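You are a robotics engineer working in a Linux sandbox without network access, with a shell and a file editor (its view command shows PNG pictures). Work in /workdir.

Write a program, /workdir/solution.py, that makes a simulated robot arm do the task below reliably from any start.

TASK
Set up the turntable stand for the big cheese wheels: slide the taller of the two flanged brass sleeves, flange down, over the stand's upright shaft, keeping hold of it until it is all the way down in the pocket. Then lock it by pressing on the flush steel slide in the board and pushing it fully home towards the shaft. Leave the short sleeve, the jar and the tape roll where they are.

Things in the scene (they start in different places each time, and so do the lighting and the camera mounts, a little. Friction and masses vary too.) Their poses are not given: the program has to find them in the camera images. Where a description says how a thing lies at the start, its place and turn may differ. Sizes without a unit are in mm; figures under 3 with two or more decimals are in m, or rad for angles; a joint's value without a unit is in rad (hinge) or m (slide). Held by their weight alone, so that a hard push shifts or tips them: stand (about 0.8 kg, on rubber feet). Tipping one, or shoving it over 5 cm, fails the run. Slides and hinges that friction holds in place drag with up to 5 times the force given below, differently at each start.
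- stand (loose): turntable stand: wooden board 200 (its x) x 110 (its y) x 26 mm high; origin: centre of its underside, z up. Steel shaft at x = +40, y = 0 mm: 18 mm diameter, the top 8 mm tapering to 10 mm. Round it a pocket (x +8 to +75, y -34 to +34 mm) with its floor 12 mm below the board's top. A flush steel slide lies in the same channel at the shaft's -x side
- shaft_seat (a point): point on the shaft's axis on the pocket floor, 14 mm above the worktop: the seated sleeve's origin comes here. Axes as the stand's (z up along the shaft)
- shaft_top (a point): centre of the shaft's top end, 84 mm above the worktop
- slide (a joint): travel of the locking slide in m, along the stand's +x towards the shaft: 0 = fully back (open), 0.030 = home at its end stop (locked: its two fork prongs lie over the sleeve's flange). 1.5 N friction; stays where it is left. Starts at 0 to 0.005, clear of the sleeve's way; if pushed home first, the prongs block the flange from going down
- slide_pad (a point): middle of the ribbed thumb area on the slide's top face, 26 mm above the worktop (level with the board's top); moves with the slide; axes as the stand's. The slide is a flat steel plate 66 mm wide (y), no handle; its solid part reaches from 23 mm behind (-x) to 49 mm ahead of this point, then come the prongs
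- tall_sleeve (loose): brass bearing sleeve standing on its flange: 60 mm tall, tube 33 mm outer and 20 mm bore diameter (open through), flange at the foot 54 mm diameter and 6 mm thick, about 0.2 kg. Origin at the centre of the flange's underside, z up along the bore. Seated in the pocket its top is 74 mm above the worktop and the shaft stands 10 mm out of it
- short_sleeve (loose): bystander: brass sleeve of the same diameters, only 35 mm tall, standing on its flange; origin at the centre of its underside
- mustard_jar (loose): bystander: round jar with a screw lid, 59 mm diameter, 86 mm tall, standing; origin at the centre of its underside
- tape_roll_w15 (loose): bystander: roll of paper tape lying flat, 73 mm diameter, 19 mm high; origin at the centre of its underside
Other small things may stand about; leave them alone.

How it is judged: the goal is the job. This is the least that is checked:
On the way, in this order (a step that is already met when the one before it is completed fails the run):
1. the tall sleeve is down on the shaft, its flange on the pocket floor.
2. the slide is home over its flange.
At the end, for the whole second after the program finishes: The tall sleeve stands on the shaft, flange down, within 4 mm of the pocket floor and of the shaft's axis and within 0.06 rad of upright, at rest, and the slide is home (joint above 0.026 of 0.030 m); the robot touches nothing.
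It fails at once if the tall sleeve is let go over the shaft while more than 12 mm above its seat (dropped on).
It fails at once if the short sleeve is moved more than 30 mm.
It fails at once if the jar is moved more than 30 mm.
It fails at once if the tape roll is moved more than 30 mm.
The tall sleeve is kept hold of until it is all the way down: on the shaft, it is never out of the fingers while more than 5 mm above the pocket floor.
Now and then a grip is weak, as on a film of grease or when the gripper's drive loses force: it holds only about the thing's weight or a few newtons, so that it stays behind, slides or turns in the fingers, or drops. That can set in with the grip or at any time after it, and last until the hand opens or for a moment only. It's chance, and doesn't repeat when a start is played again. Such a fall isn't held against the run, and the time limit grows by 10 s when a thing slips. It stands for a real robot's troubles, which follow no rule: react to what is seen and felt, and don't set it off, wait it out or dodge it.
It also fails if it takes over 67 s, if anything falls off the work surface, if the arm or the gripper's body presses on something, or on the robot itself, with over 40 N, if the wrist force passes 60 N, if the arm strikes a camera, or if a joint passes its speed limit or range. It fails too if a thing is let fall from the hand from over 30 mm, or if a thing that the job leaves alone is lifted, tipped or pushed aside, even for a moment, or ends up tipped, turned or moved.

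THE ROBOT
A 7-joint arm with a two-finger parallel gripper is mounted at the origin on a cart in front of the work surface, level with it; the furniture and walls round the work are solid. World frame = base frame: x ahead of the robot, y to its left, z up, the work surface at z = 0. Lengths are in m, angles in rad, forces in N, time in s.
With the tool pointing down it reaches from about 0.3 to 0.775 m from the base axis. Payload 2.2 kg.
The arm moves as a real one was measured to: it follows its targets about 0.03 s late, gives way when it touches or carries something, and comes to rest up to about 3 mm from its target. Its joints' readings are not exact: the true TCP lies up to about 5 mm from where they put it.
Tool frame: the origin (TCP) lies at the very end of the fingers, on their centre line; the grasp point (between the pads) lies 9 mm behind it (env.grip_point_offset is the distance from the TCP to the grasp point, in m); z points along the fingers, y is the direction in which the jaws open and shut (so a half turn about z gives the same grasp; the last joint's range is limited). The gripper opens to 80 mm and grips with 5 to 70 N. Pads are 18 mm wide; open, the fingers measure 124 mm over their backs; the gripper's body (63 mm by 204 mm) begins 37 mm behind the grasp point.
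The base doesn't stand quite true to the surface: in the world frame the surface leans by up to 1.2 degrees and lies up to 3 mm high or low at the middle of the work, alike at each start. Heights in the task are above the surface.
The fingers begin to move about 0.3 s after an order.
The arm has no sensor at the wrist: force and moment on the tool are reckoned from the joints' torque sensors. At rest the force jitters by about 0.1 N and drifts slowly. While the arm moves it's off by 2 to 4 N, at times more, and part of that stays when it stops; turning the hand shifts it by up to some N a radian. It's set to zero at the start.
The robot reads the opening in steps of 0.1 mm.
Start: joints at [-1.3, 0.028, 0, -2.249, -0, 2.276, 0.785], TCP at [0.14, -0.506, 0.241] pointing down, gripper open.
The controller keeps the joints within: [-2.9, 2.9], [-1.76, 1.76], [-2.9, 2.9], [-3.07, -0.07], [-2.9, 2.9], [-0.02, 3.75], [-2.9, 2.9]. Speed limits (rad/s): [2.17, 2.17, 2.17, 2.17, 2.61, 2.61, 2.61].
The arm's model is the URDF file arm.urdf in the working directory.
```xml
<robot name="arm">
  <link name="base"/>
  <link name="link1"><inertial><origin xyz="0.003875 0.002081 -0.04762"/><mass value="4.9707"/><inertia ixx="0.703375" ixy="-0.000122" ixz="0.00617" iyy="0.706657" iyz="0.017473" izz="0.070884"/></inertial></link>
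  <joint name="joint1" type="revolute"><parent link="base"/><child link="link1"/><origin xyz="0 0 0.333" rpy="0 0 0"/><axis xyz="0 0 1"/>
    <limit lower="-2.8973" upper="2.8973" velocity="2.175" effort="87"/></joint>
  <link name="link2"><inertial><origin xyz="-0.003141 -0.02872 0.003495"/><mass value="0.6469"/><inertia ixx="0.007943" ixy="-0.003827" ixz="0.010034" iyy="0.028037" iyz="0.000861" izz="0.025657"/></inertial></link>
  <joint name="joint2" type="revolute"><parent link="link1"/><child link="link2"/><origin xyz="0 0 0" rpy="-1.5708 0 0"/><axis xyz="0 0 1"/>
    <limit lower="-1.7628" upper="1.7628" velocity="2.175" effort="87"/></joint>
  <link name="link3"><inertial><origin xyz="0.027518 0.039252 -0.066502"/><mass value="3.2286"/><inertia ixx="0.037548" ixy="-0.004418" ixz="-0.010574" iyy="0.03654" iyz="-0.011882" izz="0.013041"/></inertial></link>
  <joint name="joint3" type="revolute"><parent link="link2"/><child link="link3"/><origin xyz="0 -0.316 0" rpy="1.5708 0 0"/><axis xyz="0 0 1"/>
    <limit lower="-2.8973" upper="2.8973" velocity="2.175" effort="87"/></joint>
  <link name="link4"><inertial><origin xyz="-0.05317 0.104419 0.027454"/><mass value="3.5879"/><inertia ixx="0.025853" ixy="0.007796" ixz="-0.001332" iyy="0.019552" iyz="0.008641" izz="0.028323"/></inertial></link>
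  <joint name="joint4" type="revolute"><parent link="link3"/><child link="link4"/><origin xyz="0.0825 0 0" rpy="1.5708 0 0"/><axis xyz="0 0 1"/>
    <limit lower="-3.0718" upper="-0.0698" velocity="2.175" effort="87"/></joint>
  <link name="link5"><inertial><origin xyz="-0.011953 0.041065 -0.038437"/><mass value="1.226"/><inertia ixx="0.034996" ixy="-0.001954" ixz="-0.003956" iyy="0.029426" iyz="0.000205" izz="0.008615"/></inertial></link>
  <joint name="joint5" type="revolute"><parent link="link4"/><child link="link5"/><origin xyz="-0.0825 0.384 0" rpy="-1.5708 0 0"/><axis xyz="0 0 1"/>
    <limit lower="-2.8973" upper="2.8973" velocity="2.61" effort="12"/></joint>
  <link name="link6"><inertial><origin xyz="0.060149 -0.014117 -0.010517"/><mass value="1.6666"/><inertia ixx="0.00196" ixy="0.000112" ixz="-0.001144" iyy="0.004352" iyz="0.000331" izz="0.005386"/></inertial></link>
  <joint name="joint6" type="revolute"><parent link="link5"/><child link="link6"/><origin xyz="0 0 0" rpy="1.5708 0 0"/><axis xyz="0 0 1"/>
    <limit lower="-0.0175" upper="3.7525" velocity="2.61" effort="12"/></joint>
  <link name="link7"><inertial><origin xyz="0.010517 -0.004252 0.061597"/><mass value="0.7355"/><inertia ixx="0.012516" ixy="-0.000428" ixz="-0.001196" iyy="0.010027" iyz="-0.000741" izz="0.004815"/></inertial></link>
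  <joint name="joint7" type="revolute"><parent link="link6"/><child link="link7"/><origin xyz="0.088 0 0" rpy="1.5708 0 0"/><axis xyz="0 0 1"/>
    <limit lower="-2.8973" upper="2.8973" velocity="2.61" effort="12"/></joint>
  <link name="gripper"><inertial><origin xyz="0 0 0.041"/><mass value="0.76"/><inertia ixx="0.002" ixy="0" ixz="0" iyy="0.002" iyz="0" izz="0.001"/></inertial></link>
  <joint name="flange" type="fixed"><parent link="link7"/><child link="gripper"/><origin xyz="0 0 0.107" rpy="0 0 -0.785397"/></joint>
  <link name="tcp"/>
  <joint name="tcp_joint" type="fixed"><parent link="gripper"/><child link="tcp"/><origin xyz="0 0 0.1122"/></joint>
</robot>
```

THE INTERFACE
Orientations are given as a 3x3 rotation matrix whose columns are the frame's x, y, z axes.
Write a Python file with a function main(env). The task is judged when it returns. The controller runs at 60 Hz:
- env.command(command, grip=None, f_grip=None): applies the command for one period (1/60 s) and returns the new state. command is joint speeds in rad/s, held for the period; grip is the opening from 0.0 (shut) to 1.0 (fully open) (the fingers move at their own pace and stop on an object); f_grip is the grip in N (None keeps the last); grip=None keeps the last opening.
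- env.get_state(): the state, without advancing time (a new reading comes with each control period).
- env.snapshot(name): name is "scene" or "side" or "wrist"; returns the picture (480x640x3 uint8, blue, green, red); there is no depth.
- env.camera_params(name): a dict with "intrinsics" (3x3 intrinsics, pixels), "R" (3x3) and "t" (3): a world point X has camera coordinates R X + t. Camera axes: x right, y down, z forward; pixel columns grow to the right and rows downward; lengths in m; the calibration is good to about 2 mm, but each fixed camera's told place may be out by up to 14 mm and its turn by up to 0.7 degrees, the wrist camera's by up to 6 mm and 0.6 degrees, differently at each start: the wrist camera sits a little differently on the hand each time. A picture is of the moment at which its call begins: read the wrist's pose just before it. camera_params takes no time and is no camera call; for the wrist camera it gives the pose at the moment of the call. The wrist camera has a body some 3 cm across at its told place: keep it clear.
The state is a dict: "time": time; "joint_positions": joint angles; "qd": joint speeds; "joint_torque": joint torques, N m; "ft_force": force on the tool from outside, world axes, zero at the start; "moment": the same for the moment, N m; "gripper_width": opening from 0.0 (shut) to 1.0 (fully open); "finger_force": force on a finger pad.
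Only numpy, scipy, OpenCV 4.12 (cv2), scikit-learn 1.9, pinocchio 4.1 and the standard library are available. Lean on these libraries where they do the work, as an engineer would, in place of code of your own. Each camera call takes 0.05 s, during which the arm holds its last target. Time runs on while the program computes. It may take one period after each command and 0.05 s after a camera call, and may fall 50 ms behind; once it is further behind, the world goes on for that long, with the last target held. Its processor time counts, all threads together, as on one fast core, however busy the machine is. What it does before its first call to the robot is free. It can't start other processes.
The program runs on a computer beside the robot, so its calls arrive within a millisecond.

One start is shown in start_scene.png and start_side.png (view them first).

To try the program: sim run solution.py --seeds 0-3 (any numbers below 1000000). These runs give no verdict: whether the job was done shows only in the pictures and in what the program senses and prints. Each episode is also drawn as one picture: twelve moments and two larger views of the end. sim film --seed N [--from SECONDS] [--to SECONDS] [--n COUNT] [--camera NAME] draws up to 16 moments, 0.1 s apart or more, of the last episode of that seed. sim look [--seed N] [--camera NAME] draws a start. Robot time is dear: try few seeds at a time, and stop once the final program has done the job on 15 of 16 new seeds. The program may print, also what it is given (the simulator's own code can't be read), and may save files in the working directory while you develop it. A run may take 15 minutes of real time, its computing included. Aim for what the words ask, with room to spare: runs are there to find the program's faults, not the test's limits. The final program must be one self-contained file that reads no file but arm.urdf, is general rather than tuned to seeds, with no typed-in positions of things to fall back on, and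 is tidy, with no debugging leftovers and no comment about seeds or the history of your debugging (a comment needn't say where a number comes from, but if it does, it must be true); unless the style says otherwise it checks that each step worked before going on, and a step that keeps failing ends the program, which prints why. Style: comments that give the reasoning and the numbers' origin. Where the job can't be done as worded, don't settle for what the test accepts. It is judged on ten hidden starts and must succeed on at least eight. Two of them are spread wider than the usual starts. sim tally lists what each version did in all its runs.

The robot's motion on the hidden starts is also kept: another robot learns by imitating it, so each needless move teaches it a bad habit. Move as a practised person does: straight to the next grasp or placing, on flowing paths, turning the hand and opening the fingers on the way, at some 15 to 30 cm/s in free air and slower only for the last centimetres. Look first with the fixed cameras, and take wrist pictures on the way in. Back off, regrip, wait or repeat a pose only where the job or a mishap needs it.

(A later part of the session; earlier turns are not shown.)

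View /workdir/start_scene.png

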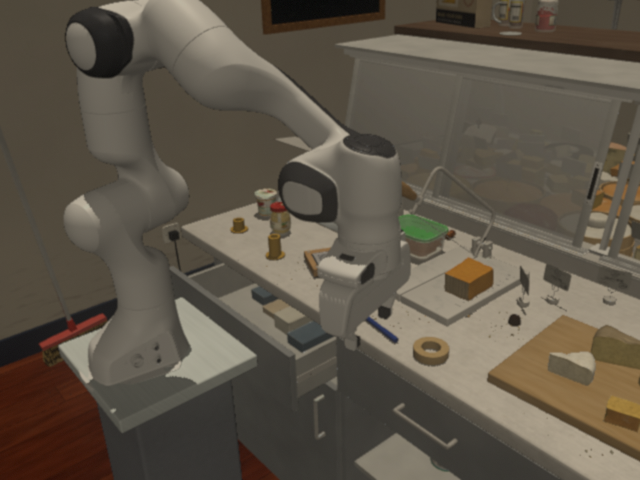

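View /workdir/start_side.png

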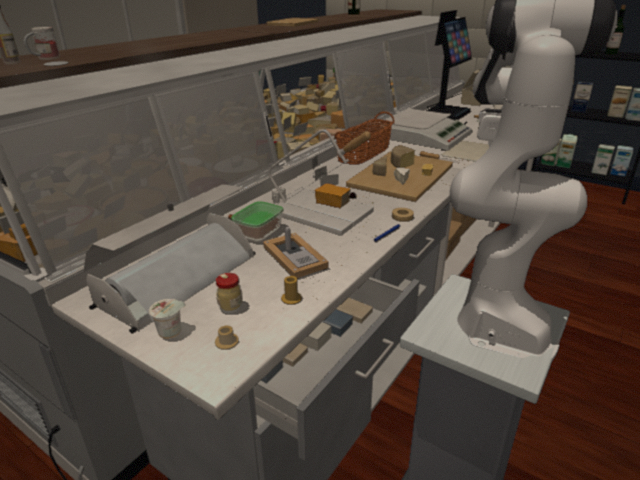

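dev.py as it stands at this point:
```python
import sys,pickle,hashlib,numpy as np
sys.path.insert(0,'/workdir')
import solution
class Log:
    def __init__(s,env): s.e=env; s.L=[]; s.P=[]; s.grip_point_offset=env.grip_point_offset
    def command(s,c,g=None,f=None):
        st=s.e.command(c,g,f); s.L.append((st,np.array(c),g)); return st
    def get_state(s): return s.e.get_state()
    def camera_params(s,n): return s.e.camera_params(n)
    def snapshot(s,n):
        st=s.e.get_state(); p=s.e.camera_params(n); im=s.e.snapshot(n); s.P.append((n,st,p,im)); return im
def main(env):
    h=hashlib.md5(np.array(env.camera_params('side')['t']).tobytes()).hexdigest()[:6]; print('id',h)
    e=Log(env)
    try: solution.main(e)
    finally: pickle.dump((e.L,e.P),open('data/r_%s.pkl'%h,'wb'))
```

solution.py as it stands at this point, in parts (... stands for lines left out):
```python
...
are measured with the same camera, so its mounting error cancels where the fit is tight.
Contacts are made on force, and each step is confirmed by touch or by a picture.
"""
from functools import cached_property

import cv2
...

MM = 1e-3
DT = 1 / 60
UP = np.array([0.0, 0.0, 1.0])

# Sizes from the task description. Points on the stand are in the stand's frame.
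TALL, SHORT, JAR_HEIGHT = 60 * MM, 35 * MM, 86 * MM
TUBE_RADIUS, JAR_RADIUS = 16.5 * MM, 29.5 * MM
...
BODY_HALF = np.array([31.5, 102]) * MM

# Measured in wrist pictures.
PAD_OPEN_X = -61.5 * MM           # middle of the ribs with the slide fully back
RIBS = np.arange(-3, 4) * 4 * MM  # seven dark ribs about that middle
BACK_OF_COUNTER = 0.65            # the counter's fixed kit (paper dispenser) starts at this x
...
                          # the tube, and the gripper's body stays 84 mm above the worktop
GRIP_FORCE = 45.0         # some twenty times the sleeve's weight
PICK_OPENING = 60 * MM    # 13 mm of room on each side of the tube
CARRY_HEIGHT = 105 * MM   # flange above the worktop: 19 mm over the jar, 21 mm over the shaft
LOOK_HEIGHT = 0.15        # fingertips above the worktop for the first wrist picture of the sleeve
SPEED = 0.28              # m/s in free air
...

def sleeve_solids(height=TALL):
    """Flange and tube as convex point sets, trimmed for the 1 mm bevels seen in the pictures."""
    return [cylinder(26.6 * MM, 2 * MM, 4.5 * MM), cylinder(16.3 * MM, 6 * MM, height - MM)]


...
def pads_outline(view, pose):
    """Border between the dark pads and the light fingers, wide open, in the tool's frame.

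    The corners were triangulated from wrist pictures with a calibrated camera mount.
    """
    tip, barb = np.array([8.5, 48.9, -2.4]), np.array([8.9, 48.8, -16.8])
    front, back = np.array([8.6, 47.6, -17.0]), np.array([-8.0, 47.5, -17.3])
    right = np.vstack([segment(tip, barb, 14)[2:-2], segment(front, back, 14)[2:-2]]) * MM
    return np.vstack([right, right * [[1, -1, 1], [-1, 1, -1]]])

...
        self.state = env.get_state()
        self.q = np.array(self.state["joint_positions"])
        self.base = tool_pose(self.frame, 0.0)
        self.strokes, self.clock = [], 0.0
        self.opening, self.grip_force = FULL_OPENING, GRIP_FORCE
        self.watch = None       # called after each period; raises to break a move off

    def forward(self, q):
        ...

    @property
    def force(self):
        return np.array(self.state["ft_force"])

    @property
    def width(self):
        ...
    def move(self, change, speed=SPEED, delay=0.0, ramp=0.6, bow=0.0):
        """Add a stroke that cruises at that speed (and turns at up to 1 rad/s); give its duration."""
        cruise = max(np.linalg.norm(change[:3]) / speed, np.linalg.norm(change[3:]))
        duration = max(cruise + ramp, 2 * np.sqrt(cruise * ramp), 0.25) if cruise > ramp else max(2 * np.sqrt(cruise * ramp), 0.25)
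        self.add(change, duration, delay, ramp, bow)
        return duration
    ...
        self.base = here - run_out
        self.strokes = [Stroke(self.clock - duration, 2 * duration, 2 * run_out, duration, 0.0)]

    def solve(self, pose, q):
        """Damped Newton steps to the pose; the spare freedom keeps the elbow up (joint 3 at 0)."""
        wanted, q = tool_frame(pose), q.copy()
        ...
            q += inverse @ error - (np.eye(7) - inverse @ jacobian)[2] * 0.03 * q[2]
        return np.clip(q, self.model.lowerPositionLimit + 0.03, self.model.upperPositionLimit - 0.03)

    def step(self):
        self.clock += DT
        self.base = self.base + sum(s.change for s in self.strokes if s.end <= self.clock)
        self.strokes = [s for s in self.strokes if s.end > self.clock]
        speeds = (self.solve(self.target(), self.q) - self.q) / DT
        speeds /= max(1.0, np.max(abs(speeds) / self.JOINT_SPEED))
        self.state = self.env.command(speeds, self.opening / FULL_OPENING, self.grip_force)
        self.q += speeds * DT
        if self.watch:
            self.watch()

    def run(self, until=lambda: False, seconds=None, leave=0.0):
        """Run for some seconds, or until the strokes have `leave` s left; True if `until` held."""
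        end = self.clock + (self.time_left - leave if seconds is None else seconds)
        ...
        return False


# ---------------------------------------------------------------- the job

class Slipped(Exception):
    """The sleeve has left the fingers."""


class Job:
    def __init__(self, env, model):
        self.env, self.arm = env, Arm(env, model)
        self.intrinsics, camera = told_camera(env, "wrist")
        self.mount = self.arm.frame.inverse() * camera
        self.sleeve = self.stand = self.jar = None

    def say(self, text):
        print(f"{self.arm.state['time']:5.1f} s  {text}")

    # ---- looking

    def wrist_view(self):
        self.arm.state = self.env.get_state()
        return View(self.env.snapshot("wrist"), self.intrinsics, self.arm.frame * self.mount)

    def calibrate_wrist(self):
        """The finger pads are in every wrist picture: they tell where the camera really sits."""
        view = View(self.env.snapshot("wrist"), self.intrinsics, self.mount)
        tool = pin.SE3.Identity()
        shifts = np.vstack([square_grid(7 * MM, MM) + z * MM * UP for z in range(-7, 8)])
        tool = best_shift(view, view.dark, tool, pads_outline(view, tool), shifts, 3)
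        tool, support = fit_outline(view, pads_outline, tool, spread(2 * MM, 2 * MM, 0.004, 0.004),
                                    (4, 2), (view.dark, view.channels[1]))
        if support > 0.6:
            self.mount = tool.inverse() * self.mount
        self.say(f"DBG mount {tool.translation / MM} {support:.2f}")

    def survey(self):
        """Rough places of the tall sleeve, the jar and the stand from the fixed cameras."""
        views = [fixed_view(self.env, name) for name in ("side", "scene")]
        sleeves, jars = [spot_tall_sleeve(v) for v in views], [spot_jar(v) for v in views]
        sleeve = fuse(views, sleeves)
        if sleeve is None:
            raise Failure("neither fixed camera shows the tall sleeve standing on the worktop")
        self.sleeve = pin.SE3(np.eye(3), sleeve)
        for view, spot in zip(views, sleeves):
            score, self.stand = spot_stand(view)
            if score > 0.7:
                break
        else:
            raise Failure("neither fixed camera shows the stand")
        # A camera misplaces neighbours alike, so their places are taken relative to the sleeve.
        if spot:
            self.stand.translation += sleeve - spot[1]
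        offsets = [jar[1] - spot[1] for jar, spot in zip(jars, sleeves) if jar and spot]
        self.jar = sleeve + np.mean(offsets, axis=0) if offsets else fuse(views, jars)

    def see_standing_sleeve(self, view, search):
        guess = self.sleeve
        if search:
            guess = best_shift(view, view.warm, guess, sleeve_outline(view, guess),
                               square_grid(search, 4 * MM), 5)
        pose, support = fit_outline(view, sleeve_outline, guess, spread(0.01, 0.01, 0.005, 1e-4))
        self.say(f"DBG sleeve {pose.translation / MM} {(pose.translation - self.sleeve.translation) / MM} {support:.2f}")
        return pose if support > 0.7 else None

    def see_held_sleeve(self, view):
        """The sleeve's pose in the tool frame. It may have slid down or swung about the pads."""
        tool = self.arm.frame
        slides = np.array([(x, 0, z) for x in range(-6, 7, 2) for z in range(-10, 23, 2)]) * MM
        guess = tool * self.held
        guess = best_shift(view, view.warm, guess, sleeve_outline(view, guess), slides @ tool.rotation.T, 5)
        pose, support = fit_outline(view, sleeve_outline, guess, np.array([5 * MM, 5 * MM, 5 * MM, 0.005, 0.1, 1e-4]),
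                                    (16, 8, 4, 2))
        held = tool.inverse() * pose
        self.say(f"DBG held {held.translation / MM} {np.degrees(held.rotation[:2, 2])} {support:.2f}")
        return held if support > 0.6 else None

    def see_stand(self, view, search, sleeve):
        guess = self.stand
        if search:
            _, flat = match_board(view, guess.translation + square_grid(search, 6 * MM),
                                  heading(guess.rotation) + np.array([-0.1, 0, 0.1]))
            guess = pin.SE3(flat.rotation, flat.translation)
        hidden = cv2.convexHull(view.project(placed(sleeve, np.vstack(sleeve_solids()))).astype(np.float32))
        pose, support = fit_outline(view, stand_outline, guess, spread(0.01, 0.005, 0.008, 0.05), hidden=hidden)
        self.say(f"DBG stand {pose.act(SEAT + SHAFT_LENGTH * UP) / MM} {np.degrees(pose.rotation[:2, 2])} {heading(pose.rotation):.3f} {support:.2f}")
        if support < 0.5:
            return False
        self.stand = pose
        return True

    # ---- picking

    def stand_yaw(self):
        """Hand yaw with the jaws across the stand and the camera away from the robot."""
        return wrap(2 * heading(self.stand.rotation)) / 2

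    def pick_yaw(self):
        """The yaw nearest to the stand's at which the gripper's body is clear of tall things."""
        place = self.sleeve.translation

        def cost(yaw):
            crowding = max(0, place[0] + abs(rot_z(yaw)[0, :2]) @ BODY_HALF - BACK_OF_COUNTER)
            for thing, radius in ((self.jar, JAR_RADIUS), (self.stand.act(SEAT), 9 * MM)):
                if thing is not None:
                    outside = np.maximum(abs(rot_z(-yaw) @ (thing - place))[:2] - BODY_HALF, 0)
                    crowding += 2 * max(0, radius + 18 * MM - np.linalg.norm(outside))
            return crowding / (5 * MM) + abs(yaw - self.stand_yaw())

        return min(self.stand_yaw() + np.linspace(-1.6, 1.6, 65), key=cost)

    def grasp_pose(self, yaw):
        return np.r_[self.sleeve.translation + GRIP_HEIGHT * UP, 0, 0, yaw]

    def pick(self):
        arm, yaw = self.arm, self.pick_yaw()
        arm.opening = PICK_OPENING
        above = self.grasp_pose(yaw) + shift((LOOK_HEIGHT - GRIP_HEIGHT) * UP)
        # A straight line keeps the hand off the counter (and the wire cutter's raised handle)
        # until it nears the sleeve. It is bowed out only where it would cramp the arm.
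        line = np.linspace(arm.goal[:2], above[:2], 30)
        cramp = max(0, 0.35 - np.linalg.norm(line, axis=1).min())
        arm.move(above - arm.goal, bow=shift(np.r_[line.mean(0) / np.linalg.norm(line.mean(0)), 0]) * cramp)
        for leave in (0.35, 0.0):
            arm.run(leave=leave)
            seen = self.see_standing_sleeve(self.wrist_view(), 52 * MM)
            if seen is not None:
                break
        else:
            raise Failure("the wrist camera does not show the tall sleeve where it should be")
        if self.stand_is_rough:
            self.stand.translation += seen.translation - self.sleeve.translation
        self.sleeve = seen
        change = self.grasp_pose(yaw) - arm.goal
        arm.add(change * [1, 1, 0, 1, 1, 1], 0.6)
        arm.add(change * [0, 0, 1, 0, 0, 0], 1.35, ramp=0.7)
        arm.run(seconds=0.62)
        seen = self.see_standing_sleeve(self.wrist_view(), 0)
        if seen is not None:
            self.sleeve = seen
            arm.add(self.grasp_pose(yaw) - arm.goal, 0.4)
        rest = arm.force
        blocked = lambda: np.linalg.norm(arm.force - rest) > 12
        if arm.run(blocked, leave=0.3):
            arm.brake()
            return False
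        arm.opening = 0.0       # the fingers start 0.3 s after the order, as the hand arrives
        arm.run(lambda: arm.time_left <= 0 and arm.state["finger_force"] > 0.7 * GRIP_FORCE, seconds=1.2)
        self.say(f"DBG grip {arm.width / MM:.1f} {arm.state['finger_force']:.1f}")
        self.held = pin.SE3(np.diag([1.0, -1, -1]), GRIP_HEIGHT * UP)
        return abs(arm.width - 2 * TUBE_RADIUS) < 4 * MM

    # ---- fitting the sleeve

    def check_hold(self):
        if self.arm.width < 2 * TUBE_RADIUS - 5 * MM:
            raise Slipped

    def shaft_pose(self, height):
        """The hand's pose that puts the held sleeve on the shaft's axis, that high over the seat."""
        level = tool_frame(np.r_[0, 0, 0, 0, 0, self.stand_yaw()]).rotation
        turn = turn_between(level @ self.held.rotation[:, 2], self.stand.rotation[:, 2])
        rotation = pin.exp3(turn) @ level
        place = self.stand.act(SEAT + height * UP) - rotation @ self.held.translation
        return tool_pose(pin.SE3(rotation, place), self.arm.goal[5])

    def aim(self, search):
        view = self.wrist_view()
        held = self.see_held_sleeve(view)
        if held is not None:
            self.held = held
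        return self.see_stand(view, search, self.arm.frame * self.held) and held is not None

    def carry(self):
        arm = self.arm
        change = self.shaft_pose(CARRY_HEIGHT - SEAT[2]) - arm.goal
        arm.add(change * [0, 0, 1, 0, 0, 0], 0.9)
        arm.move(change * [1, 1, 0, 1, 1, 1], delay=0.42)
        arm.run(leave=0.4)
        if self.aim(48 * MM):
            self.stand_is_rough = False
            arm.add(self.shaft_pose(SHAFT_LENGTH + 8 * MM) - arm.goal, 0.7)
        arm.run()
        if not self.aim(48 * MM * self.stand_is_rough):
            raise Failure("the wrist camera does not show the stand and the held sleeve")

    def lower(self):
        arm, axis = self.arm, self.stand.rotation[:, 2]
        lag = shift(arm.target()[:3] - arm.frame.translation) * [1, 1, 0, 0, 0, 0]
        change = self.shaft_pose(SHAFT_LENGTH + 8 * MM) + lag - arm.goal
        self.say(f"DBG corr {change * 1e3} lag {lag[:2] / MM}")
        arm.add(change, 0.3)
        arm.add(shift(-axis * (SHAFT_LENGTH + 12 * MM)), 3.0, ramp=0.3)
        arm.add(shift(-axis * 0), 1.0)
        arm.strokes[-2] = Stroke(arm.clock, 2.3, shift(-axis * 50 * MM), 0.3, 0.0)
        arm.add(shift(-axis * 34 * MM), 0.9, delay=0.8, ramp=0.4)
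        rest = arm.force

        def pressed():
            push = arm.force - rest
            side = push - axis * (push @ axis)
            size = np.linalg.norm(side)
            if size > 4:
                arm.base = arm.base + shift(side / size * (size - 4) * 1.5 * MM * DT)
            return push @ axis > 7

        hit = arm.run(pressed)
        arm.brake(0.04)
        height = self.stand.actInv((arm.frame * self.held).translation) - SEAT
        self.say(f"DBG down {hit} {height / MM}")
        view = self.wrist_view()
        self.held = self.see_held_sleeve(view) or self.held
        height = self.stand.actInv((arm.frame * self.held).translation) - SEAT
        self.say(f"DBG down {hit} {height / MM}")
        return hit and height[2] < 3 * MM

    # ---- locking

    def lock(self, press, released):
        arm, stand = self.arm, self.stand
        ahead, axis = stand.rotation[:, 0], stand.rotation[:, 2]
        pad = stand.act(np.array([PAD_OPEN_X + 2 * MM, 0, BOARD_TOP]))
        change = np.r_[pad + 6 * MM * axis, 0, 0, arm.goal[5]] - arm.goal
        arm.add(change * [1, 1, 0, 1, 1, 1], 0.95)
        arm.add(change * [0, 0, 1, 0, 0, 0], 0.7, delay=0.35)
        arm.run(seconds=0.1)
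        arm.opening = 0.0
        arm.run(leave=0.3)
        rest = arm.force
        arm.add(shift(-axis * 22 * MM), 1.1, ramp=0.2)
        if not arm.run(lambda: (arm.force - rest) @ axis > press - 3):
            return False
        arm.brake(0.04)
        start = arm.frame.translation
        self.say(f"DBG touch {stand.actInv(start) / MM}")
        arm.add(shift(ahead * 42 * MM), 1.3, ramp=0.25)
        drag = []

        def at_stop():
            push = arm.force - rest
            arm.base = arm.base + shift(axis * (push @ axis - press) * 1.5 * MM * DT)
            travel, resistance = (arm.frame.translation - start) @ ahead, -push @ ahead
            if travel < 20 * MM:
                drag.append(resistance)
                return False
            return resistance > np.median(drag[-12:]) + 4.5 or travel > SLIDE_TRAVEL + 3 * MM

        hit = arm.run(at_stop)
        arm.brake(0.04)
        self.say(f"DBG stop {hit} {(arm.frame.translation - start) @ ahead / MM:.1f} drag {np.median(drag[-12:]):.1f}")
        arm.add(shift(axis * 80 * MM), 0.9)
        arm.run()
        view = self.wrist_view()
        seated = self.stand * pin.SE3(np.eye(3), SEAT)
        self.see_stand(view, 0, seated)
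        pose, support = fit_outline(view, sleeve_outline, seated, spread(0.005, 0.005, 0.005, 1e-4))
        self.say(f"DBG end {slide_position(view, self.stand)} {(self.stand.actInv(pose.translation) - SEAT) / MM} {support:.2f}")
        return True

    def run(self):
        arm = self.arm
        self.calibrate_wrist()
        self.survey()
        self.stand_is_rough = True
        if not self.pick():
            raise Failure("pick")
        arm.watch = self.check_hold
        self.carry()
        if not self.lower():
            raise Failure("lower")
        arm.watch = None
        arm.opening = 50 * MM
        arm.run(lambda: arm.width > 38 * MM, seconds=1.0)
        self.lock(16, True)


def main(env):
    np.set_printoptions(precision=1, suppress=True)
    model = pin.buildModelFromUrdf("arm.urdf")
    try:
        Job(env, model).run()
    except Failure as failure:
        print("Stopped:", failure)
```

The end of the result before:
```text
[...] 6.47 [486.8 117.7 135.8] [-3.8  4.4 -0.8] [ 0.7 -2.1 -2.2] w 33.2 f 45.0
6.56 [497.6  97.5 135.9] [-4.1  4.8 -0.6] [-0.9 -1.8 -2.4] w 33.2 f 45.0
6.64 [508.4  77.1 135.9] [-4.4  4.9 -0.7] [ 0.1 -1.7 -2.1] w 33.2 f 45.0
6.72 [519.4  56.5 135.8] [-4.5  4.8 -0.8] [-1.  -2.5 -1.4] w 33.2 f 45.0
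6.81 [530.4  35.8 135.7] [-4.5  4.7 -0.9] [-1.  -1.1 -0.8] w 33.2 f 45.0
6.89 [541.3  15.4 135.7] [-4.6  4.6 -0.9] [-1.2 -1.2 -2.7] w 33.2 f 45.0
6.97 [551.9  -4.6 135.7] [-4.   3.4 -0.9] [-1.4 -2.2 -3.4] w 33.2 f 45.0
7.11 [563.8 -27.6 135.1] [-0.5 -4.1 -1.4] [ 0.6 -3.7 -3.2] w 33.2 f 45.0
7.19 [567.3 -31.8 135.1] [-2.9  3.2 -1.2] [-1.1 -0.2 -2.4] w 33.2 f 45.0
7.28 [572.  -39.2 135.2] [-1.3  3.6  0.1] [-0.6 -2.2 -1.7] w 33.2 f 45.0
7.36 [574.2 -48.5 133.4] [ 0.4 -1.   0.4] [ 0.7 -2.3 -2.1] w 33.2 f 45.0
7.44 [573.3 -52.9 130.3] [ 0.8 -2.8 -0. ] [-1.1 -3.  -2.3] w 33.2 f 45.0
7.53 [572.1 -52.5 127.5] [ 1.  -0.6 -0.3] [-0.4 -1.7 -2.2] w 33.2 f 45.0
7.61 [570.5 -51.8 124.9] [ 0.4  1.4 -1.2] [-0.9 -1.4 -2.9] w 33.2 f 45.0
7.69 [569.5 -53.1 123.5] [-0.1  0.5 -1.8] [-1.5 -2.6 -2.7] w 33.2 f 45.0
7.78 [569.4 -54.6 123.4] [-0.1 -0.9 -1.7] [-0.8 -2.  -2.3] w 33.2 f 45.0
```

```bash
cd /workdir; python - <<'E'
s=open('solution.py').read()
def rep(a,b):
    global s
    assert s.count(a)==1,a
    s=s.replace(a,b)
rep("PAD_OPEN_X = -61.5 * MM","PAD_OPEN_X = -60.5 * MM")
rep("CARRY_HEIGHT = 105 * MM   # flange above the worktop: 19 mm over the jar, 21 mm over the shaft",
    "CARRY_HEIGHT = 110 * MM   # flange above the worktop: clears jar and shaft even if the sleeve\n                          # slides 22 mm, to the very end of the fingers")
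rep("cylinder(26.6 * MM, 2 * MM, 4.5 * MM), cylinder(16.3 * MM","cylinder(26.7 * MM, 2 * MM, 4.5 * MM), cylinder(16.4 * MM")
rep("""    tip, barb = np.array([8.5, 48.9, -2.4]), np.array([8.9, 48.8, -16.8])
    front, back = np.array([8.6, 47.6, -17.0]), np.array([-8.0, 47.5, -17.3])
""","""    tip, barb = (8.5, 48.9, -4.2), (8.9, 48.8, -18.6)
    front, back = (8.6, 47.6, -18.8), (-8.0, 47.5, -19.1)
""")
rep("The corners were triangulated from wrist pictures with a calibrated camera mount.","The corners (mm) were triangulated from wrist pictures, their height set by touching down.")
rep("duration = max(cruise + ramp, 2 * np.sqrt(cruise * ramp), 0.25) if cruise > ramp else max(2 * np.sqrt(cruise * ramp), 0.25)",
    "duration = cruise + ramp if cruise > ramp else max(2 * np.sqrt(cruise * ramp), 0.25)")
rep("""    def step(self):
""","""    def step(self, lead=0.0):
""")
rep("self.solve(self.target(), self.q)","self.solve(self.target(lead), self.q)")
rep("""    def run(self, until=""",'''    def picture(self):
        """A wrist picture and the tool's frame in it. The target stands still for three periods
        meanwhile, so it is first sent halfway ahead, and the arm glides on without a jolt."""
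        self.step(lead=1.5 * DT)
        frame, image = self.frame, self.env.snapshot("wrist")
        self.clock += 3 * DT
        return frame, image

    def run(self, until=''')
rep("""        self.q += speeds * DT
""","""        self.q += speeds * DT
        self.forces.append(self.state["ft_force"])
""")
rep("""        return np.array(self.state["ft_force"])
""",'''        """Outside force on the tool, averaged over a few periods against the jitter."""
        return np.mean(self.forces, axis=0)
''')
rep("""        self.strokes, self.clock = [], 0.0
""","""        self.strokes, self.clock = [], 0.0
        self.forces = deque([self.state["ft_force"]], maxlen=4)
""")
rep("from functools","from collections import deque\nfrom functools")
s=s[:s.index("# ---------------------------------------------------------------- the job")]
s+='''# ---------------------------------------------------------------- the job

class Mishap(Exception):
    """A step went wrong in a way that another try may mend; the message says how."""


class Job:
    def __init__(self, env, model):
        self.env, self.arm = env, Arm(env, model)
        self.intrinsics, camera = told_camera(env, "wrist")
        self.mount = self.arm.frame.inverse() * camera
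        self.sleeve = None      # pose of the sleeve while it stands free
        self.held = None        # its pose in the tool's frame while it is gripped
        self.jar = None
        self.stand, self.stand_is_rough = None, True

    def say(self, text):
        print(f"{self.arm.state['time']:5.1f} s  {text}")

    # ---- looking

    def wrist_view(self):
        frame, image = self.arm.picture()
        return View(image, self.intrinsics, frame * self.mount)

    def calibrate_wrist(self):
        """The finger pads are in the wrist picture: they tell where the camera really sits."""
        view = View(self.env.snapshot("wrist"), self.intrinsics, self.mount)
        tool = pin.SE3.Identity()
        shifts = np.vstack([square_grid(7 * MM, MM) + z * MM * UP for z in range(-7, 8)])
        tool = best_shift(view, view.dark, tool, pads_outline(view, tool), shifts, 3)
        tool, support = fit_outline(view, pads_outline, tool, spread(2 * MM, 2 * MM, 0.004, 0.004),
                                    (4, 2), (view.dark, view.channels[1]))
        if support > 0.6:       # otherwise the told mount is still good enough to grasp with
            self.mount = tool.inverse() * self.mount
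        self.say(f"DBG mount {tool.translation / MM} {support:.2f}")

    def survey(self):
        """Rough places of the tall sleeve, the jar and the stand from the fixed cameras."""
        views = [fixed_view(self.env, name) for name in ("side", "scene")]
        sleeves, jars = [spot_tall_sleeve(v) for v in views], [spot_jar(v) for v in views]
        sleeve = fuse(views, sleeves)
        if sleeve is None:
            raise Failure("neither fixed camera shows the tall sleeve standing on the worktop")
        self.sleeve = pin.SE3(np.eye(3), sleeve)
        for view, spot in zip(views, sleeves):
            score, self.stand = spot_stand(view)
            if score > 0.7:     # a clear view scores over 0.9
                break
        else:
            raise Failure("neither fixed camera shows the stand")
        # A camera misplaces neighbours alike, so their places are taken relative to the sleeve.
        if spot:
            self.stand.translation += sleeve - spot[1]
        offsets = [jar[1] - spot[1] for jar, spot in zip(jars, sleeves) if jar and spot]
        self.jar = sleeve + np.mean(offsets, axis=0) if offsets else fuse(views, jars)

    def see_standing_sleeve(self, view, search):
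        """The tall sleeve's pose, sought that far round its last known place; None if not there."""
        guess = self.sleeve
        if search:
            guess = best_shift(view, view.warm, guess, sleeve_outline(view, guess),
                               square_grid(search, 4 * MM), 5)
        pose, support = fit_outline(view, sleeve_outline, guess, spread(0.01, 0.01, 0.005, 1e-4))
        self.say(f"DBG sleeve {pose.translation / MM} {(pose.translation - self.sleeve.translation) / MM} {support:.2f}")
        return pose if support > 0.7 else None

    def see_held_sleeve(self, view):
        """Update the sleeve's pose in the hand: it may have slid down or swung about the pads."""
        tool = view.camera * self.mount.inverse()
        slides = np.array([(x, 0, z) for x in range(-6, 7, 2) for z in range(-10, 23, 2)]) * MM
        guess = tool * self.held
        guess = best_shift(view, view.warm, guess, sleeve_outline(view, guess), slides @ tool.rotation.T, 5)
        sigma = np.array([5 * MM, 5 * MM, 5 * MM, 0.005, 0.1, 1e-4])
        pose, support = fit_outline(view, sleeve_outline, guess, sigma, (16, 8, 4, 2))
        self.say(f"DBG held {(tool.inverse() * pose).translation / MM} {np.degrees((tool.inverse() * pose).rotation[:2, 2])} {support:.2f}")
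        if support < 0.6:
            return None
        self.held = tool.inverse() * pose
        return pose

    def see_stand(self, view, sleeve):
        """Update the stand's pose from a picture in which the sleeve may hide a part of it."""
        guess = self.stand
        if self.stand_is_rough:
            _, guess = match_board(view, guess.translation + square_grid(48 * MM, 6 * MM),
                                   heading(guess.rotation) + np.array([-0.1, 0, 0.1]))
        hidden = cv2.convexHull(view.project(placed(sleeve, np.vstack(sleeve_solids()))).astype(np.float32))
        pose, support = fit_outline(view, stand_outline, guess, spread(0.01, 0.005, 0.008, 0.05),
                                    (22, 10, 4, 2), hidden=hidden)
        self.say(f"DBG stand {pose.act(SEAT + SHAFT_LENGTH * UP) / MM} {np.degrees(pose.rotation[:2, 2])} {heading(pose.rotation):.3f} {support:.2f}")
        if support > 0.65:
            self.stand, self.stand_is_rough = pose, False
        return support > 0.65

    def is_seated(self, sleeve):
        offset = self.stand.actInv(sleeve.translation) - SEAT
        self.say(f"DBG seat {offset / MM}")
        return np.linalg.norm(offset) < 4.5 * MM    # anything that can hold it up is 12 mm high

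    def sees_seated_sleeve(self, view):
        seated = self.stand * pin.SE3(np.eye(3), SEAT)
        pose, support = fit_outline(view, sleeve_outline, seated, spread(5 * MM, 5 * MM, 0.005, 1e-4))
        self.say(f"DBG seated support {support:.2f}")
        return support > 0.55 and self.is_seated(pose)

    # ---- picking

    def stand_yaw(self):
        """Hand yaw with the jaws across the stand and the camera away from the robot."""
        return wrap(2 * heading(self.stand.rotation)) / 2

    def pick_yaw(self):
        """The yaw nearest to the stand's at which the gripper's body is clear of tall things."""
        place = self.sleeve.translation

        def cost(yaw):
            crowding = max(0, place[0] + abs(rot_z(yaw)[0, :2]) @ BODY_HALF - BACK_OF_COUNTER)
            for thing, radius in ((self.jar, JAR_RADIUS), (self.stand.act(SEAT), 9 * MM)):
                if thing is not None:
                    outside = np.maximum(abs(rot_z(-yaw) @ (thing - place))[:2] - BODY_HALF, 0)
                    crowding += 2 * max(0, radius + 18 * MM - np.linalg.norm(outside))
            return crowding / (5 * MM) + abs(yaw - self.stand_yaw())

        return min(self.stand_yaw() + np.linspace(-1.6, 1.6, 65), key=cost)

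    def travel(self, pose):
        """Start a move through free air; from low down the hand rises before it swings away."""
        arm = self.arm
        change = pose - arm.goal
        if change[2] > 30 * MM:
            arm.add(change * VERTICAL, 0.9)
            arm.move(change * ~VERTICAL, delay=0.42)
            return
        # From the start, a straight line keeps the hand in front of the counter and of the wire
        # cutter's raised handle. It is bowed out only where it would cramp the arm.
        line = np.linspace(arm.goal[:2], pose[:2], 30)
        cramp = max(0, 0.35 - np.linalg.norm(line, axis=1).min())
        arm.move(change, bow=shift(np.r_[line.mean(0) / np.linalg.norm(line.mean(0)), 0]) * cramp)

    def over_sleeve(self, height, yaw):
        return np.r_[self.sleeve.translation + height * UP, 0, 0, yaw]

    def approach(self):
        """Go to above the sleeve and measure it on the way in."""
        arm = self.arm
        arm.opening = PICK_OPENING
        self.travel(self.over_sleeve(LOOK_HEIGHT, self.pick_yaw()))
        for leave in (0.35, 0.0):
            arm.run(leave=leave)
            seen = self.see_standing_sleeve(self.wrist_view(), 52 * MM)
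            if seen is not None:
                correction = seen.translation - self.sleeve.translation
                self.stand.translation += correction
                self.jar = None if self.jar is None else self.jar + correction
                self.sleeve = seen
                return
        raise Failure("the wrist camera does not show the tall sleeve where the fixed cameras do")

    def pick(self):
        """From above the sleeve: go down round its tube and grip it."""
        arm, yaw = self.arm, self.pick_yaw()
        change = self.over_sleeve(GRIP_HEIGHT, yaw) - arm.goal
        delay = max(0, arm.move(change * ~VERTICAL, ramp=0.5) - 0.6)
        arm.add(change * VERTICAL, 1.35, delay, ramp=0.7)
        arm.run(seconds=delay + 0.55)
        seen = self.see_standing_sleeve(self.wrist_view(), 0)
        if seen is not None:
            self.sleeve = seen
            arm.add(self.over_sleeve(GRIP_HEIGHT, yaw) - arm.goal, 0.4)
        rest = arm.force
        if arm.run(lambda: np.linalg.norm(arm.force - rest) > 10, leave=0.35):
            raise Mishap("the hand met something on its way down to the sleeve")
        arm.opening = 0.0       # the fingers start 0.3 s after the order, as the hand arrives
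        arm.run(lambda: arm.time_left <= 0 and arm.state["finger_force"] > 0.7 * GRIP_FORCE, seconds=1.2)
        self.say(f"DBG grip {arm.width / MM:.1f} {arm.state['finger_force']:.1f}")
        if abs(arm.width - 2 * TUBE_RADIUS) > 4 * MM:
            raise Mishap("the fingers did not close on the tube")
        if arm.state["finger_force"] < 0.5 * GRIP_FORCE:
            raise Mishap("the grip is too weak to lift with")
        self.held = pin.SE3(np.diag([1.0, -1, -1]), GRIP_HEIGHT * UP)

    # ---- fitting the sleeve

    def check_hold(self):
        if self.arm.width < 2 * TUBE_RADIUS - 4 * MM:
            raise Mishap("the sleeve slipped out of the fingers")

    def over_seat(self, height):
        """The hand's pose that puts the held sleeve on the shaft's axis, that high over the seat."""
        level = tool_frame(np.r_[0, 0, 0, 0, 0, self.stand_yaw()]).rotation
        rotation = pin.exp3(turn_between(level @ self.held.rotation[:, 2], self.stand.rotation[:, 2])) @ level
        place = self.stand.act(SEAT + height * UP) - rotation @ self.held.translation
        return tool_pose(pin.SE3(rotation, place), self.arm.goal[5])

    def carry(self):
        """Bring the sleeve to just over the shaft, correcting until a picture confirms the aim."""
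        arm = self.arm
        self.travel(self.over_seat(CARRY_HEIGHT - SEAT[2]))
        arm.run(leave=0.4)
        for look in range(5):
            view = self.wrist_view()
            sleeve = self.see_held_sleeve(view)
            if sleeve is not None and self.see_stand(view, sleeve):
                change = self.over_seat(SHAFT_LENGTH + HOVER) - arm.goal
                self.say(f"DBG corr {change * 1e3}")
                # The shaft's taper catches 5 mm; a small correction is done before it is reached.
                if look and np.linalg.norm(change[:3]) < 3 * MM and np.linalg.norm(change[3:]) < 0.03:
                    arm.add(change, 0.25)
                    return
                arm.add(change, 0.65)
            arm.run(leave=0.2)
        raise Failure("the wrist camera gives no steady aim of the sleeve at the shaft")

    def lower(self):
        """Slide the sleeve down the shaft until the pocket's floor is felt; True if it is seated."""
        arm, axis = self.arm, self.stand.rotation[:, 2]
        # Together: 3 cm/s into the taper, 11 cm/s down the shaft, 3 cm/s onto the floor, and at
        # most 6 mm beyond it.
        arm.add(shift(-axis * 52 * MM), 2.05, ramp=0.3)
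        arm.add(shift(-axis * (SHAFT_LENGTH + HOVER + 6 * MM - 52 * MM)), 0.8, delay=0.6, ramp=0.4)
        rest = arm.force

        def meets_floor():
            push = arm.force - rest
            side = push - axis * (push @ axis)
            size = np.linalg.norm(side)
            if size > 4:        # beyond the sensing error: give way to the shaft
                arm.yield_to(side * (1 - 4 / size))
            return push @ axis > 5

        arm.run(meets_floor)
        arm.brake(0.04)
        sleeve = self.see_held_sleeve(self.wrist_view())
        return self.is_seated(arm.frame * self.held if sleeve is None else sleeve)

    def fit_sleeve(self):
        """With the sleeve in hand: seat it, and only then let go."""
        arm = self.arm
        arm.watch = self.check_hold
        for _ in range(TRIES):
            self.carry()
            if self.lower():
                break
            self.say("the sleeve stuck before it was down; drawing it off to aim again")
        else:
            raise Failure("the sleeve keeps sticking on the shaft")
        arm.watch, self.held = None, None
        arm.opening = 50 * MM
        if not arm.run(lambda: arm.width > 36 * MM, seconds=1.5):
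            raise Failure("the fingers do not open")

    def recover(self):
        """After a mishap, find the sleeve again; True if it has come to rest on its seat."""
        arm = self.arm
        if self.held is not None:
            # It carries on at the hand's speed for the 0.15 s or so that it takes to fall.
            drift = (arm.target(0.1) - arm.target())[:2]
            self.sleeve = pin.SE3(np.eye(3), np.r_[arm.frame.translation[:2] + drift, self.sleeve.translation[2]])
        arm.watch, self.held = None, None
        arm.brake(0.15)
        arm.opening = PICK_OPENING
        if arm.width > 2 * TUBE_RADIUS - 4 * MM:
            arm.run(lambda: arm.width > 40 * MM, seconds=1.0)
        self.travel(self.over_sleeve(LOOK_HEIGHT, arm.goal[5]))
        arm.run(seconds=max(arm.time_left, 0.7))
        view = self.wrist_view()
        if np.linalg.norm(self.sleeve.translation - self.stand.translation) < 0.15:
            seated = self.stand * pin.SE3(np.eye(3), SEAT)
            if self.see_stand(view, seated) and self.sees_seated_sleeve(view):
                return True
        seen = self.see_standing_sleeve(view, 80 * MM)
        if seen is None:
            raise Failure("the sleeve is lost")
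        self.sleeve = seen
        return False

    # ---- locking

    def push_slide(self, travel, press):
        """Press the closed fingertips on the ribs and push on to the end stop; True if it was felt."""
        arm = self.arm
        ahead, axis = self.stand.rotation[:, 0], self.stand.rotation[:, 2]
        # The open fingers leave the sleeve sideways and close once they are past it.
        pad = self.stand.act(np.array([PAD_OPEN_X + travel, 0, BOARD_TOP + 5 * MM]))
        change = np.r_[pad, 0, 0, self.stand_yaw()] - arm.goal
        duration = max(arm.move(change * ~VERTICAL), 0.9)
        arm.add(change * VERTICAL, 0.7 + max(0, -change[2] - 0.03) * 4, delay=duration - 0.6)
        arm.run(seconds=0.1)
        arm.opening = 0.0
        arm.run(leave=0.2)
        rest = arm.force
        arm.add(shift(-axis * 16 * MM), 0.7, ramp=0.15)
        if not arm.run(lambda: (arm.force - rest) @ axis > 5):
            raise Failure("the fingertips did not meet the slide")
        arm.brake(0.04)
        self.say(f"DBG touch {self.stand.actInv(arm.frame.translation) / MM}")
        arm.add(shift(-axis * (press - 5) / STIFFNESS), 0.25)
        arm.run(leave=0.05)
        start, left = arm.frame.translation, SLIDE_TRAVEL - travel
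        arm.add(shift(ahead * (left + 12 * MM)), 0.4 + left / 0.03, ramp=0.25)
        drag = deque([0.0], maxlen=12)

        def meets_stop():
            # The stand skids at about 10 N, little more than the slide may drag, so the stop is
            # told by a small rise over the drag so far.
            push = arm.force - rest
            arm.yield_to(axis * (push @ axis - press))
            gone, resistance = (arm.frame.translation - start) @ ahead, -push @ ahead
            if gone < max(left - 5 * MM, 2 * MM):
                drag.append(resistance)
                return False
            return resistance > np.median(drag) + 2.5 or gone > left + 4 * MM

        arm.run(meets_stop)
        arm.brake(0.04)
        self.say(f"DBG stop {(arm.frame.translation - start) @ ahead / MM:.1f} drag {np.median(drag):.1f}")
        arm.add(shift(axis * 85 * MM), 0.95)
        arm.run()

    def lock(self):
        travel = 2.5 * MM       # the middle of where it may start
        for attempt in range(TRIES):
            self.push_slide(travel, min(PRESS + 5 * attempt, 30))
            view = self.wrist_view()
            if not self.see_stand(view, self.stand * pin.SE3(np.eye(3), SEAT)):
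                raise Failure("the wrist camera does not show the stand after the push")
            travel = slide_position(view, self.stand)
            self.say(f"DBG slide {travel} {self.sees_seated_sleeve(view)}")
            if travel is None:
                raise Failure("the slide's ribs do not show, so it is not known to be home")
            if travel > SLIDE_TRAVEL - 1.5 * MM:
                return
            self.say(f"the slide stopped at {travel / MM:.1f} mm; pushing again")
        raise Failure("the slide will not go home")

    def run(self):
        self.calibrate_wrist()
        self.survey()
        self.approach()
        for _ in range(TRIES):
            try:
                self.pick()
                self.fit_sleeve()
                break
            except Mishap as mishap:
                self.say(mishap)
                if self.recover():
                    break
        else:
            raise Failure(f"the sleeve is not on the shaft after {TRIES} tries")
        self.say("the sleeve is seated")
        self.lock()
        self.say("the slide is home")


def main(env):
    np.set_printoptions(precision=1, suppress=True)
    model = pin.buildModelFromUrdf("arm.urdf")
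    try:
        Job(env, model).run()
    except Failure as failure:
        print("Stopped:", failure)
'''
rep("TRIES = 4\n","""HOVER = 9 * MM            # flange over the shaft's top for the last look
PRESS = 20.0              # N on the slide: beats its 7.5 N of drag at a friction of 0.4
STIFFNESS = 2700.0        # N/m, measured pressing down on the slide
TRIES = 4
""")
rep("UP = np.array([0.0, 0.0, 1.0])\n","UP = np.array([0.0, 0.0, 1.0])\nVERTICAL = np.arange(6) == 2      # picks the height out of a hand pose\n")
rep("    def solve(self",'''    def yield_to(self, force):
        """Shift the target along a force for one period; it dies away in about a quarter second."""
        self.base = self.base + shift(force / STIFFNESS * DT / 0.25)

    def solve(self''')
open('solution.py','w').write(s)
E
sim run dev.py --seeds 3,5,10,11,12,14,15,21 | grep -v drawn
```

```text
seed 3: ran (15.69 s, 0.39 s of it while the program computed)
  peaks (forces smoothed over 0.04 s; joint_speed as a share of its limit): {'wrist_N': 25.31, 'joint_speed': 0.35}
  printed:
    id d17f50
      0.0 s  DBG mount [ 1.1  0.2 -2. ] 1.00
      4.3 s  DBG sleeve [454.2 427.1  -4.3] [-0.3  1.  -4.3] 1.00
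      5.0 s  DBG sleeve [454.4 426.5  -3.8] [ 0.1 -0.6  0.5] 1.00
      6.0 s  DBG grip 33.6 45.1
      8.5 s  DBG held [ 0.6 -0.  36.9] [1.1 0.1] 0.82
      8.5 s  DBG stand [571.  -61.6  82.1] [-0.4 -0.1] 0.082 0.89
      8.5 s  DBG corr [  0.2   7.  -15.7   1.6 -26.7   3.2]
      9.0 s  DBG held [ 0.6  0.  37. ] [1.  0.1] 0.85
      9.0 s  DBG stand [571.2 -61.5  82.4] [-0.2 -0.1] 0.084 0.82
      9.0 s  DBG corr [0.4 0.2 0.5 0.2 5.7 2.1]
     10.8 s  DBG held [-0.2  0.  36.9] [2.1 0.1] 0.95
     10.8 s  DBG seat [ 0.2 -0.5  1.6]
     11.2 s  the sleeve is seated
     12.3 s  DBG touch [-58.1   0.   25.5]
     13.4 s  DBG stop 25.0 drag 4.7
     14.3 s  DBG stand [571.4 -62.3  82.1] [-0.4 -0.5] 0.084 0.83
     14.3 s  DBG seated support 0.78
     14.3 s  DBG seat [-0.6 -0.1  0.2]
     14.3 s  DBG slide 0.030000000000000023 True
     14.3 s  the slide is home
seed 5: ran (14.53 s, 0.6 s of it while the program computed)
  peaks (forces smoothed over 0.04 s; joint_speed as a share of its limit): {'wrist_N': 25.97, 'joint_speed': 0.36}
  printed:
    id e1480c
      0.0 s  DBG mount [4.3 1.3 3.1] 1.00
      3.9 s  DBG sleeve [429.  228.1  -5.5] [ 0.5  1.3 -5.5] 1.00
      4.5 s  DBG sleeve [428.8 227.5  -5. ] [-0.2 -0.6  0.5] 1.00
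      5.5 s  DBG grip 33.2 45.3
      7.3 s  DBG held [ 0.2  0.2 36.4] [ 0.3 -0. ] 0.80
      7.3 s  DBG stand [570.4 -54.2  81.8] [-0.4  0.1] -0.214 0.91
      7.3 s  DBG corr [ -6.3  -8.1 -15.3  -2.5 -12.4   6.7]
      7.8 s  DBG held [ 0.5  0.1 36.4] [0. 0.] 0.87
      7.8 s  DBG stand [570.3 -53.8  81.6] [-0.3  0.1] -0.213 0.87
      7.8 s  DBG corr [-0.2  0.3 -0.2 -0.6  6.2  0.9]
      9.6 s  DBG held [ 0.3 -0.  36. ] [0.5 0.2] 0.97
      9.6 s  DBG seat [ 0.2 -0.2  2. ]
     10.0 s  the sleeve is seated
     11.1 s  DBG touch [-57.7  -0.6  26.5]
     12.2 s  DBG stop 28.4 drag 4.0
     13.2 s  DBG stand [570.5 -54.8  82. ] [-0.8 -0.1] -0.213 0.83
     13.2 s  DBG seated support 0.76
     13.2 s  DBG seat [-0.4  0.   0.8]
     13.2 s  DBG slide 0.029750000000000023 True
     13.2 s  the slide is home
seed 10: ran (15.22 s, 0.29 s of it while the program computed)
  peaks (forces smoothed over 0.04 s; joint_speed as a share of its limit): {'wrist_N': 25.45, 'joint_speed': 0.33}
  printed:
    id 27575a
      0.0 s  DBG mount [-3.1 -3.7  3. ] 1.00
      4.2 s  DBG sleeve [394.1 412.2  -4. ] [-17.1  -7.6  -4. ] 1.00
      4.8 s  DBG sleeve [394.  411.7  -4.2] [-0.1 -0.6 -0.3] 1.00
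      5.9 s  DBG grip 32.1 45.0
      8.0 s  DBG held [ 0.   0.2 38. ] [0.6 0.2] 0.85
      8.0 s  DBG stand [534.6 -15.1  81. ] [-0.3  0.1] -0.349 0.95
      8.0 s  DBG corr [  9.7 -15.3 -16.   -8.7 -14.2  21.8]
      8.6 s  DBG held [ 0.1  0.2 38.1] [0.6 0.3] 0.85
      8.6 s  DBG stand [534.5 -14.7  81.5] [-0.2  0.1] -0.348 0.83
      8.6 s  DBG corr [-0.1  0.5  0.6 -1.2  2.6  1.1]
     10.3 s  DBG held [-0.4 -0.2 37. ] [2.  0.4] 0.94
     10.3 s  DBG seat [ 0.2 -0.3  1.9]
     10.8 s  the sleeve is seated
     11.9 s  DBG touch [-57.9  -0.3  26.1]
     12.9 s  DBG stop 24.5 drag 2.2
     13.9 s  DBG stand [534.2 -15.7  81.5] [-0.6 -0.2] -0.348 0.88
     13.9 s  DBG seated support 0.79
     13.9 s  DBG seat [-0.3  0.5  1. ]
     13.9 s  DBG slide 0.030000000000000023 True
     13.9 s  the slide is home
seed 11: ran (14.3 s, 0.58 s of it while the program computed)
  peaks (forces smoothed over 0.04 s; joint_speed as a share of its limit): {'wrist_N': 24.6, 'joint_speed': 0.52}
  printed:
    id 85a053
      0.0 s  DBG mount [-4.2  1.3  1.7] 1.00
      3.9 s  DBG sleeve [530.2 201.8  -5.2] [-4.1 -6.6 -5.2] 0.98
      4.5 s  DBG sleeve [529.3 199.   -5.4] [-0.9 -2.8 -0.2] 1.00
      5.6 s  DBG grip 33.5 45.1
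      7.0 s  DBG held [ 0.3  0.  35.7] [ 2.6 -0. ] 0.83
      7.0 s  DBG stand [577.3 -20.4  82.2] [-0.1  0. ] -0.458 0.91
      7.0 s  DBG corr [ -2.4  -2.5 -16.  -19.7 -42.2  62.9]
      7.5 s  DBG held [ 0.3  0.  35.5] [ 2.6 -0. ] 0.78
      7.5 s  DBG stand [577.2 -18.2  81.8] [0.1 0. ] -0.463 0.88
      7.5 s  DBG corr [ 0.1  2.3 -0.6 -0.4  3.2 -5.3]
      9.3 s  DBG held [-0.5  0.  34.6] [3.4 0. ] 0.87
      9.3 s  DBG seat [0.4 0.2 1.8]
      9.8 s  the sleeve is seated
     10.9 s  DBG touch [-57.8  -0.2  25.8]
     12.0 s  DBG stop 27.5 drag 1.6
     12.9 s  DBG stand [577.1 -18.4  81.9] [-0.4  0.1] -0.466 0.90
     12.9 s  DBG seated support 0.83
     12.9 s  DBG seat [-0.4 -0.2  0.8]
     12.9 s  DBG slide 0.030000000000000023 True
     12.9 s  the slide is home
seed 12: ran (14.88 s, 0.23 s of it while the program computed)
  peaks (forces smoothed over 0.04 s; joint_speed as a share of its limit): {'wrist_N': 25.69, 'joint_speed': 0.43}
  printed:
    id daa15a
      0.0 s  DBG mount [ 2.6 -0.4 -3.2] 1.00
      4.1 s  DBG sleeve [559.5 364.4  -3.7] [-11.4   2.3  -3.7] 1.00
      4.8 s  DBG sleeve [559.3 363.6  -3. ] [-0.2 -0.9  0.7] 1.00
      5.8 s  DBG grip 33.5 45.1
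      7.7 s  DBG held [ 0.7 -0.  36.2] [1.8 0.2] 0.87
      7.7 s  DBG stand [551.9  -2.2  80.9] [-0.   0.1] -0.322 0.91
      7.7 s  DBG corr [ -4.2  -4.7 -18.3 -14.9 -29.3  14. ]
      8.2 s  DBG held [ 1.  -0.1 36.2] [1.5 0.3] 0.80
      8.2 s  DBG stand [552.   -2.1  81.4] [0.1 0.1] -0.321 0.80
      8.2 s  DBG corr [0.2 0.1 0.5 0.4 7.6 1.2]
     10.0 s  DBG held [ 0.1 -0.3 36.1] [2.6 0.4] 0.98
     10.0 s  DBG seat [ 0.2 -0.6  2.3]
     10.4 s  the sleeve is seated
     11.5 s  DBG touch [-57.8  -0.4  25.8]
     12.6 s  DBG stop 24.7 drag 4.8
     13.5 s  DBG stand [551.6  -3.3  81.3] [-0.5 -0.2] -0.321 0.85
     13.5 s  DBG seated support 0.75
     13.5 s  DBG seat [-0.5  0.2  1.5]
     13.5 s  DBG slide 0.029750000000000023 True
     13.5 s  the slide is home
seed 14: ran (14.98 s, 0.68 s of it while the program computed)
  peaks (forces smoothed over 0.04 s; joint_speed as a share of its limit): {'wrist_N': 25.13, 'joint_speed': 0.4}
  printed:
    id 3c5284
      0.0 s  DBG mount [-2.1  1.4 -0.8] 1.00
      4.5 s  DBG sleeve [572.6 313.3  -1.2] [-9.4 -2.7 -1.2] 1.00
      5.1 s  DBG sleeve [572.3 312.7  -1.7] [-0.3 -0.6 -0.5] 1.00
      6.1 s  DBG grip 33.3 45.2
      7.8 s  DBG held [-0.   0.3 38.4] [0.9 0. ] 0.93
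      7.8 s  DBG stand [545.1   7.6  81.7] [-0.2 -0.1] 0.358 0.93
      7.8 s  DBG corr [ -7.4  -3.9 -17.6   6.7 -18.6  48.3]
      8.3 s  DBG held [ 0.2  0.2 38.2] [0.6 0. ] 0.89
      8.3 s  DBG stand [545.    7.4  81.7] [-0.5 -0.2] 0.363 0.87
      8.3 s  DBG corr [-0.3 -0.3 -0.2 -0.4  0.1  5.6]
     10.1 s  DBG held [-0.3  0.2 37.7] [1.5 0. ] 0.91
     10.1 s  DBG seat [-0.1 -0.2  1.4]
     10.6 s  the sleeve is seated
     11.7 s  DBG touch [-58.   -0.4  26.3]
     12.7 s  DBG stop 24.3 drag 1.6
     13.6 s  DBG stand [544.8   6.5  82. ] [-0.6 -0.6] 0.362 0.91
     13.6 s  DBG seated support 0.78
     13.6 s  DBG seat [0.2 0.1 0.3]
     13.6 s  DBG slide 0.030250000000000023 True
     13.6 s  the slide is home
seed 15: ran (13.72 s, 0.33 s of it while the program computed)
  peaks (forces smoothed over 0.04 s; joint_speed as a share of its limit): {'wrist_N': 26.29, 'joint_speed': 0.35}
  printed:
    id 72b588
      0.0 s  DBG mount [ 2.  -5.3 -3.3] 1.00
      3.5 s  DBG sleeve [476.4 176.7  -1.2] [-6.7  8.  -1.2] 0.83
      4.1 s  DBG sleeve [474.3 174.6  -5.6] [-2.2 -2.1 -4.4] 1.00
      5.1 s  DBG grip 33.6 45.1
      6.5 s  DBG held [ 1.1 -0.  35.2] [2.6 0. ] 0.87
      6.5 s  DBG stand [575.8  -7.   82.7] [-0.1  0.1] -0.464 0.90
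      6.5 s  DBG corr [ -3.2   3.7 -20.  -22.5 -42.1  91.9]
      7.1 s  DBG held [ 0.8 -0.  36.1] [3.2 0. ] 0.89
      7.1 s  DBG stand [575.1  -4.4  80.9] [-0.1  0.1] -0.451 0.79
      7.1 s  DBG corr [-0.6  2.5 -1.  -4.5 -8.4 12.8]
      8.8 s  DBG held [-0.2 -0.1 35.1] [4.5 0.1] 0.94
      8.8 s  DBG seat [ 1.7 -0.7  3.1]
      9.2 s  the sleeve is seated
     10.3 s  DBG touch [-57.9  -0.2  26.9]
     11.4 s  DBG stop 25.2 drag 4.4
     12.4 s  DBG stand [575.1  -6.1  81.2] [-0.2 -0.3] -0.455 0.88
     12.4 s  DBG seated support 0.74
     12.4 s  DBG seat [-0.4  0.1  1.2]
     12.4 s  DBG slide 0.030000000000000023 True
     12.4 s  the slide is home
seed 21: ran (14.21 s, 0.41 s of it while the program computed)
  peaks (forces smoothed over 0.04 s; joint_speed as a share of its limit): {'wrist_N': 23.91, 'joint_speed': 0.33}
  printed:
    id bfc449
      0.0 s  DBG mount [ 2.5 -0.1 -1.3] 1.00
      3.8 s  DBG sleeve [482.5 250.1  -4. ] [ 1.9  4.9 -4. ] 1.00
      4.4 s  DBG sleeve [482.2 249.7  -4.1] [-0.3 -0.4 -0.1] 1.00
      5.5 s  DBG grip 33.6 45.1
      7.0 s  DBG held [ 0.4  0.2 36.1] [ 1.1 -0.3] 0.78
      7.0 s  DBG stand [552.3  -5.3  81.6] [-0.3  0.2] -0.406 0.95
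      7.0 s  DBG corr [  7.6  -7.2 -17.4  -6.6 -25.1 105.2]
      7.5 s  DBG held [ 0.4  0.1 36. ] [ 1.6 -0.4] 0.93
      7.5 s  DBG stand [552.2  -5.   81.6] [-0.2  0.2] -0.405 0.80
      7.5 s  DBG corr [-0.3  0.3 -0.1 -1.8 -6.8  1. ]
      9.3 s  DBG held [-1.   0.3 35.9] [ 3.2 -0.5] 0.94
      9.3 s  DBG seat [-0.2 -0.1  2.1]
      9.7 s  the sleeve is seated
     10.8 s  DBG touch [-57.9  -0.1  26.2]
     11.9 s  DBG stop 26.2 drag 3.7
     12.9 s  DBG stand [552.2  -5.7  81.6] [-0.7 -0.1] -0.405 0.87
     12.9 s  DBG seated support 0.76
     12.9 s  DBG seat [-0.4 -0.3  0.1]
     12.9 s  DBG slide 0.030000000000000023 True
     12.9 s  the slide is home
8 run
```

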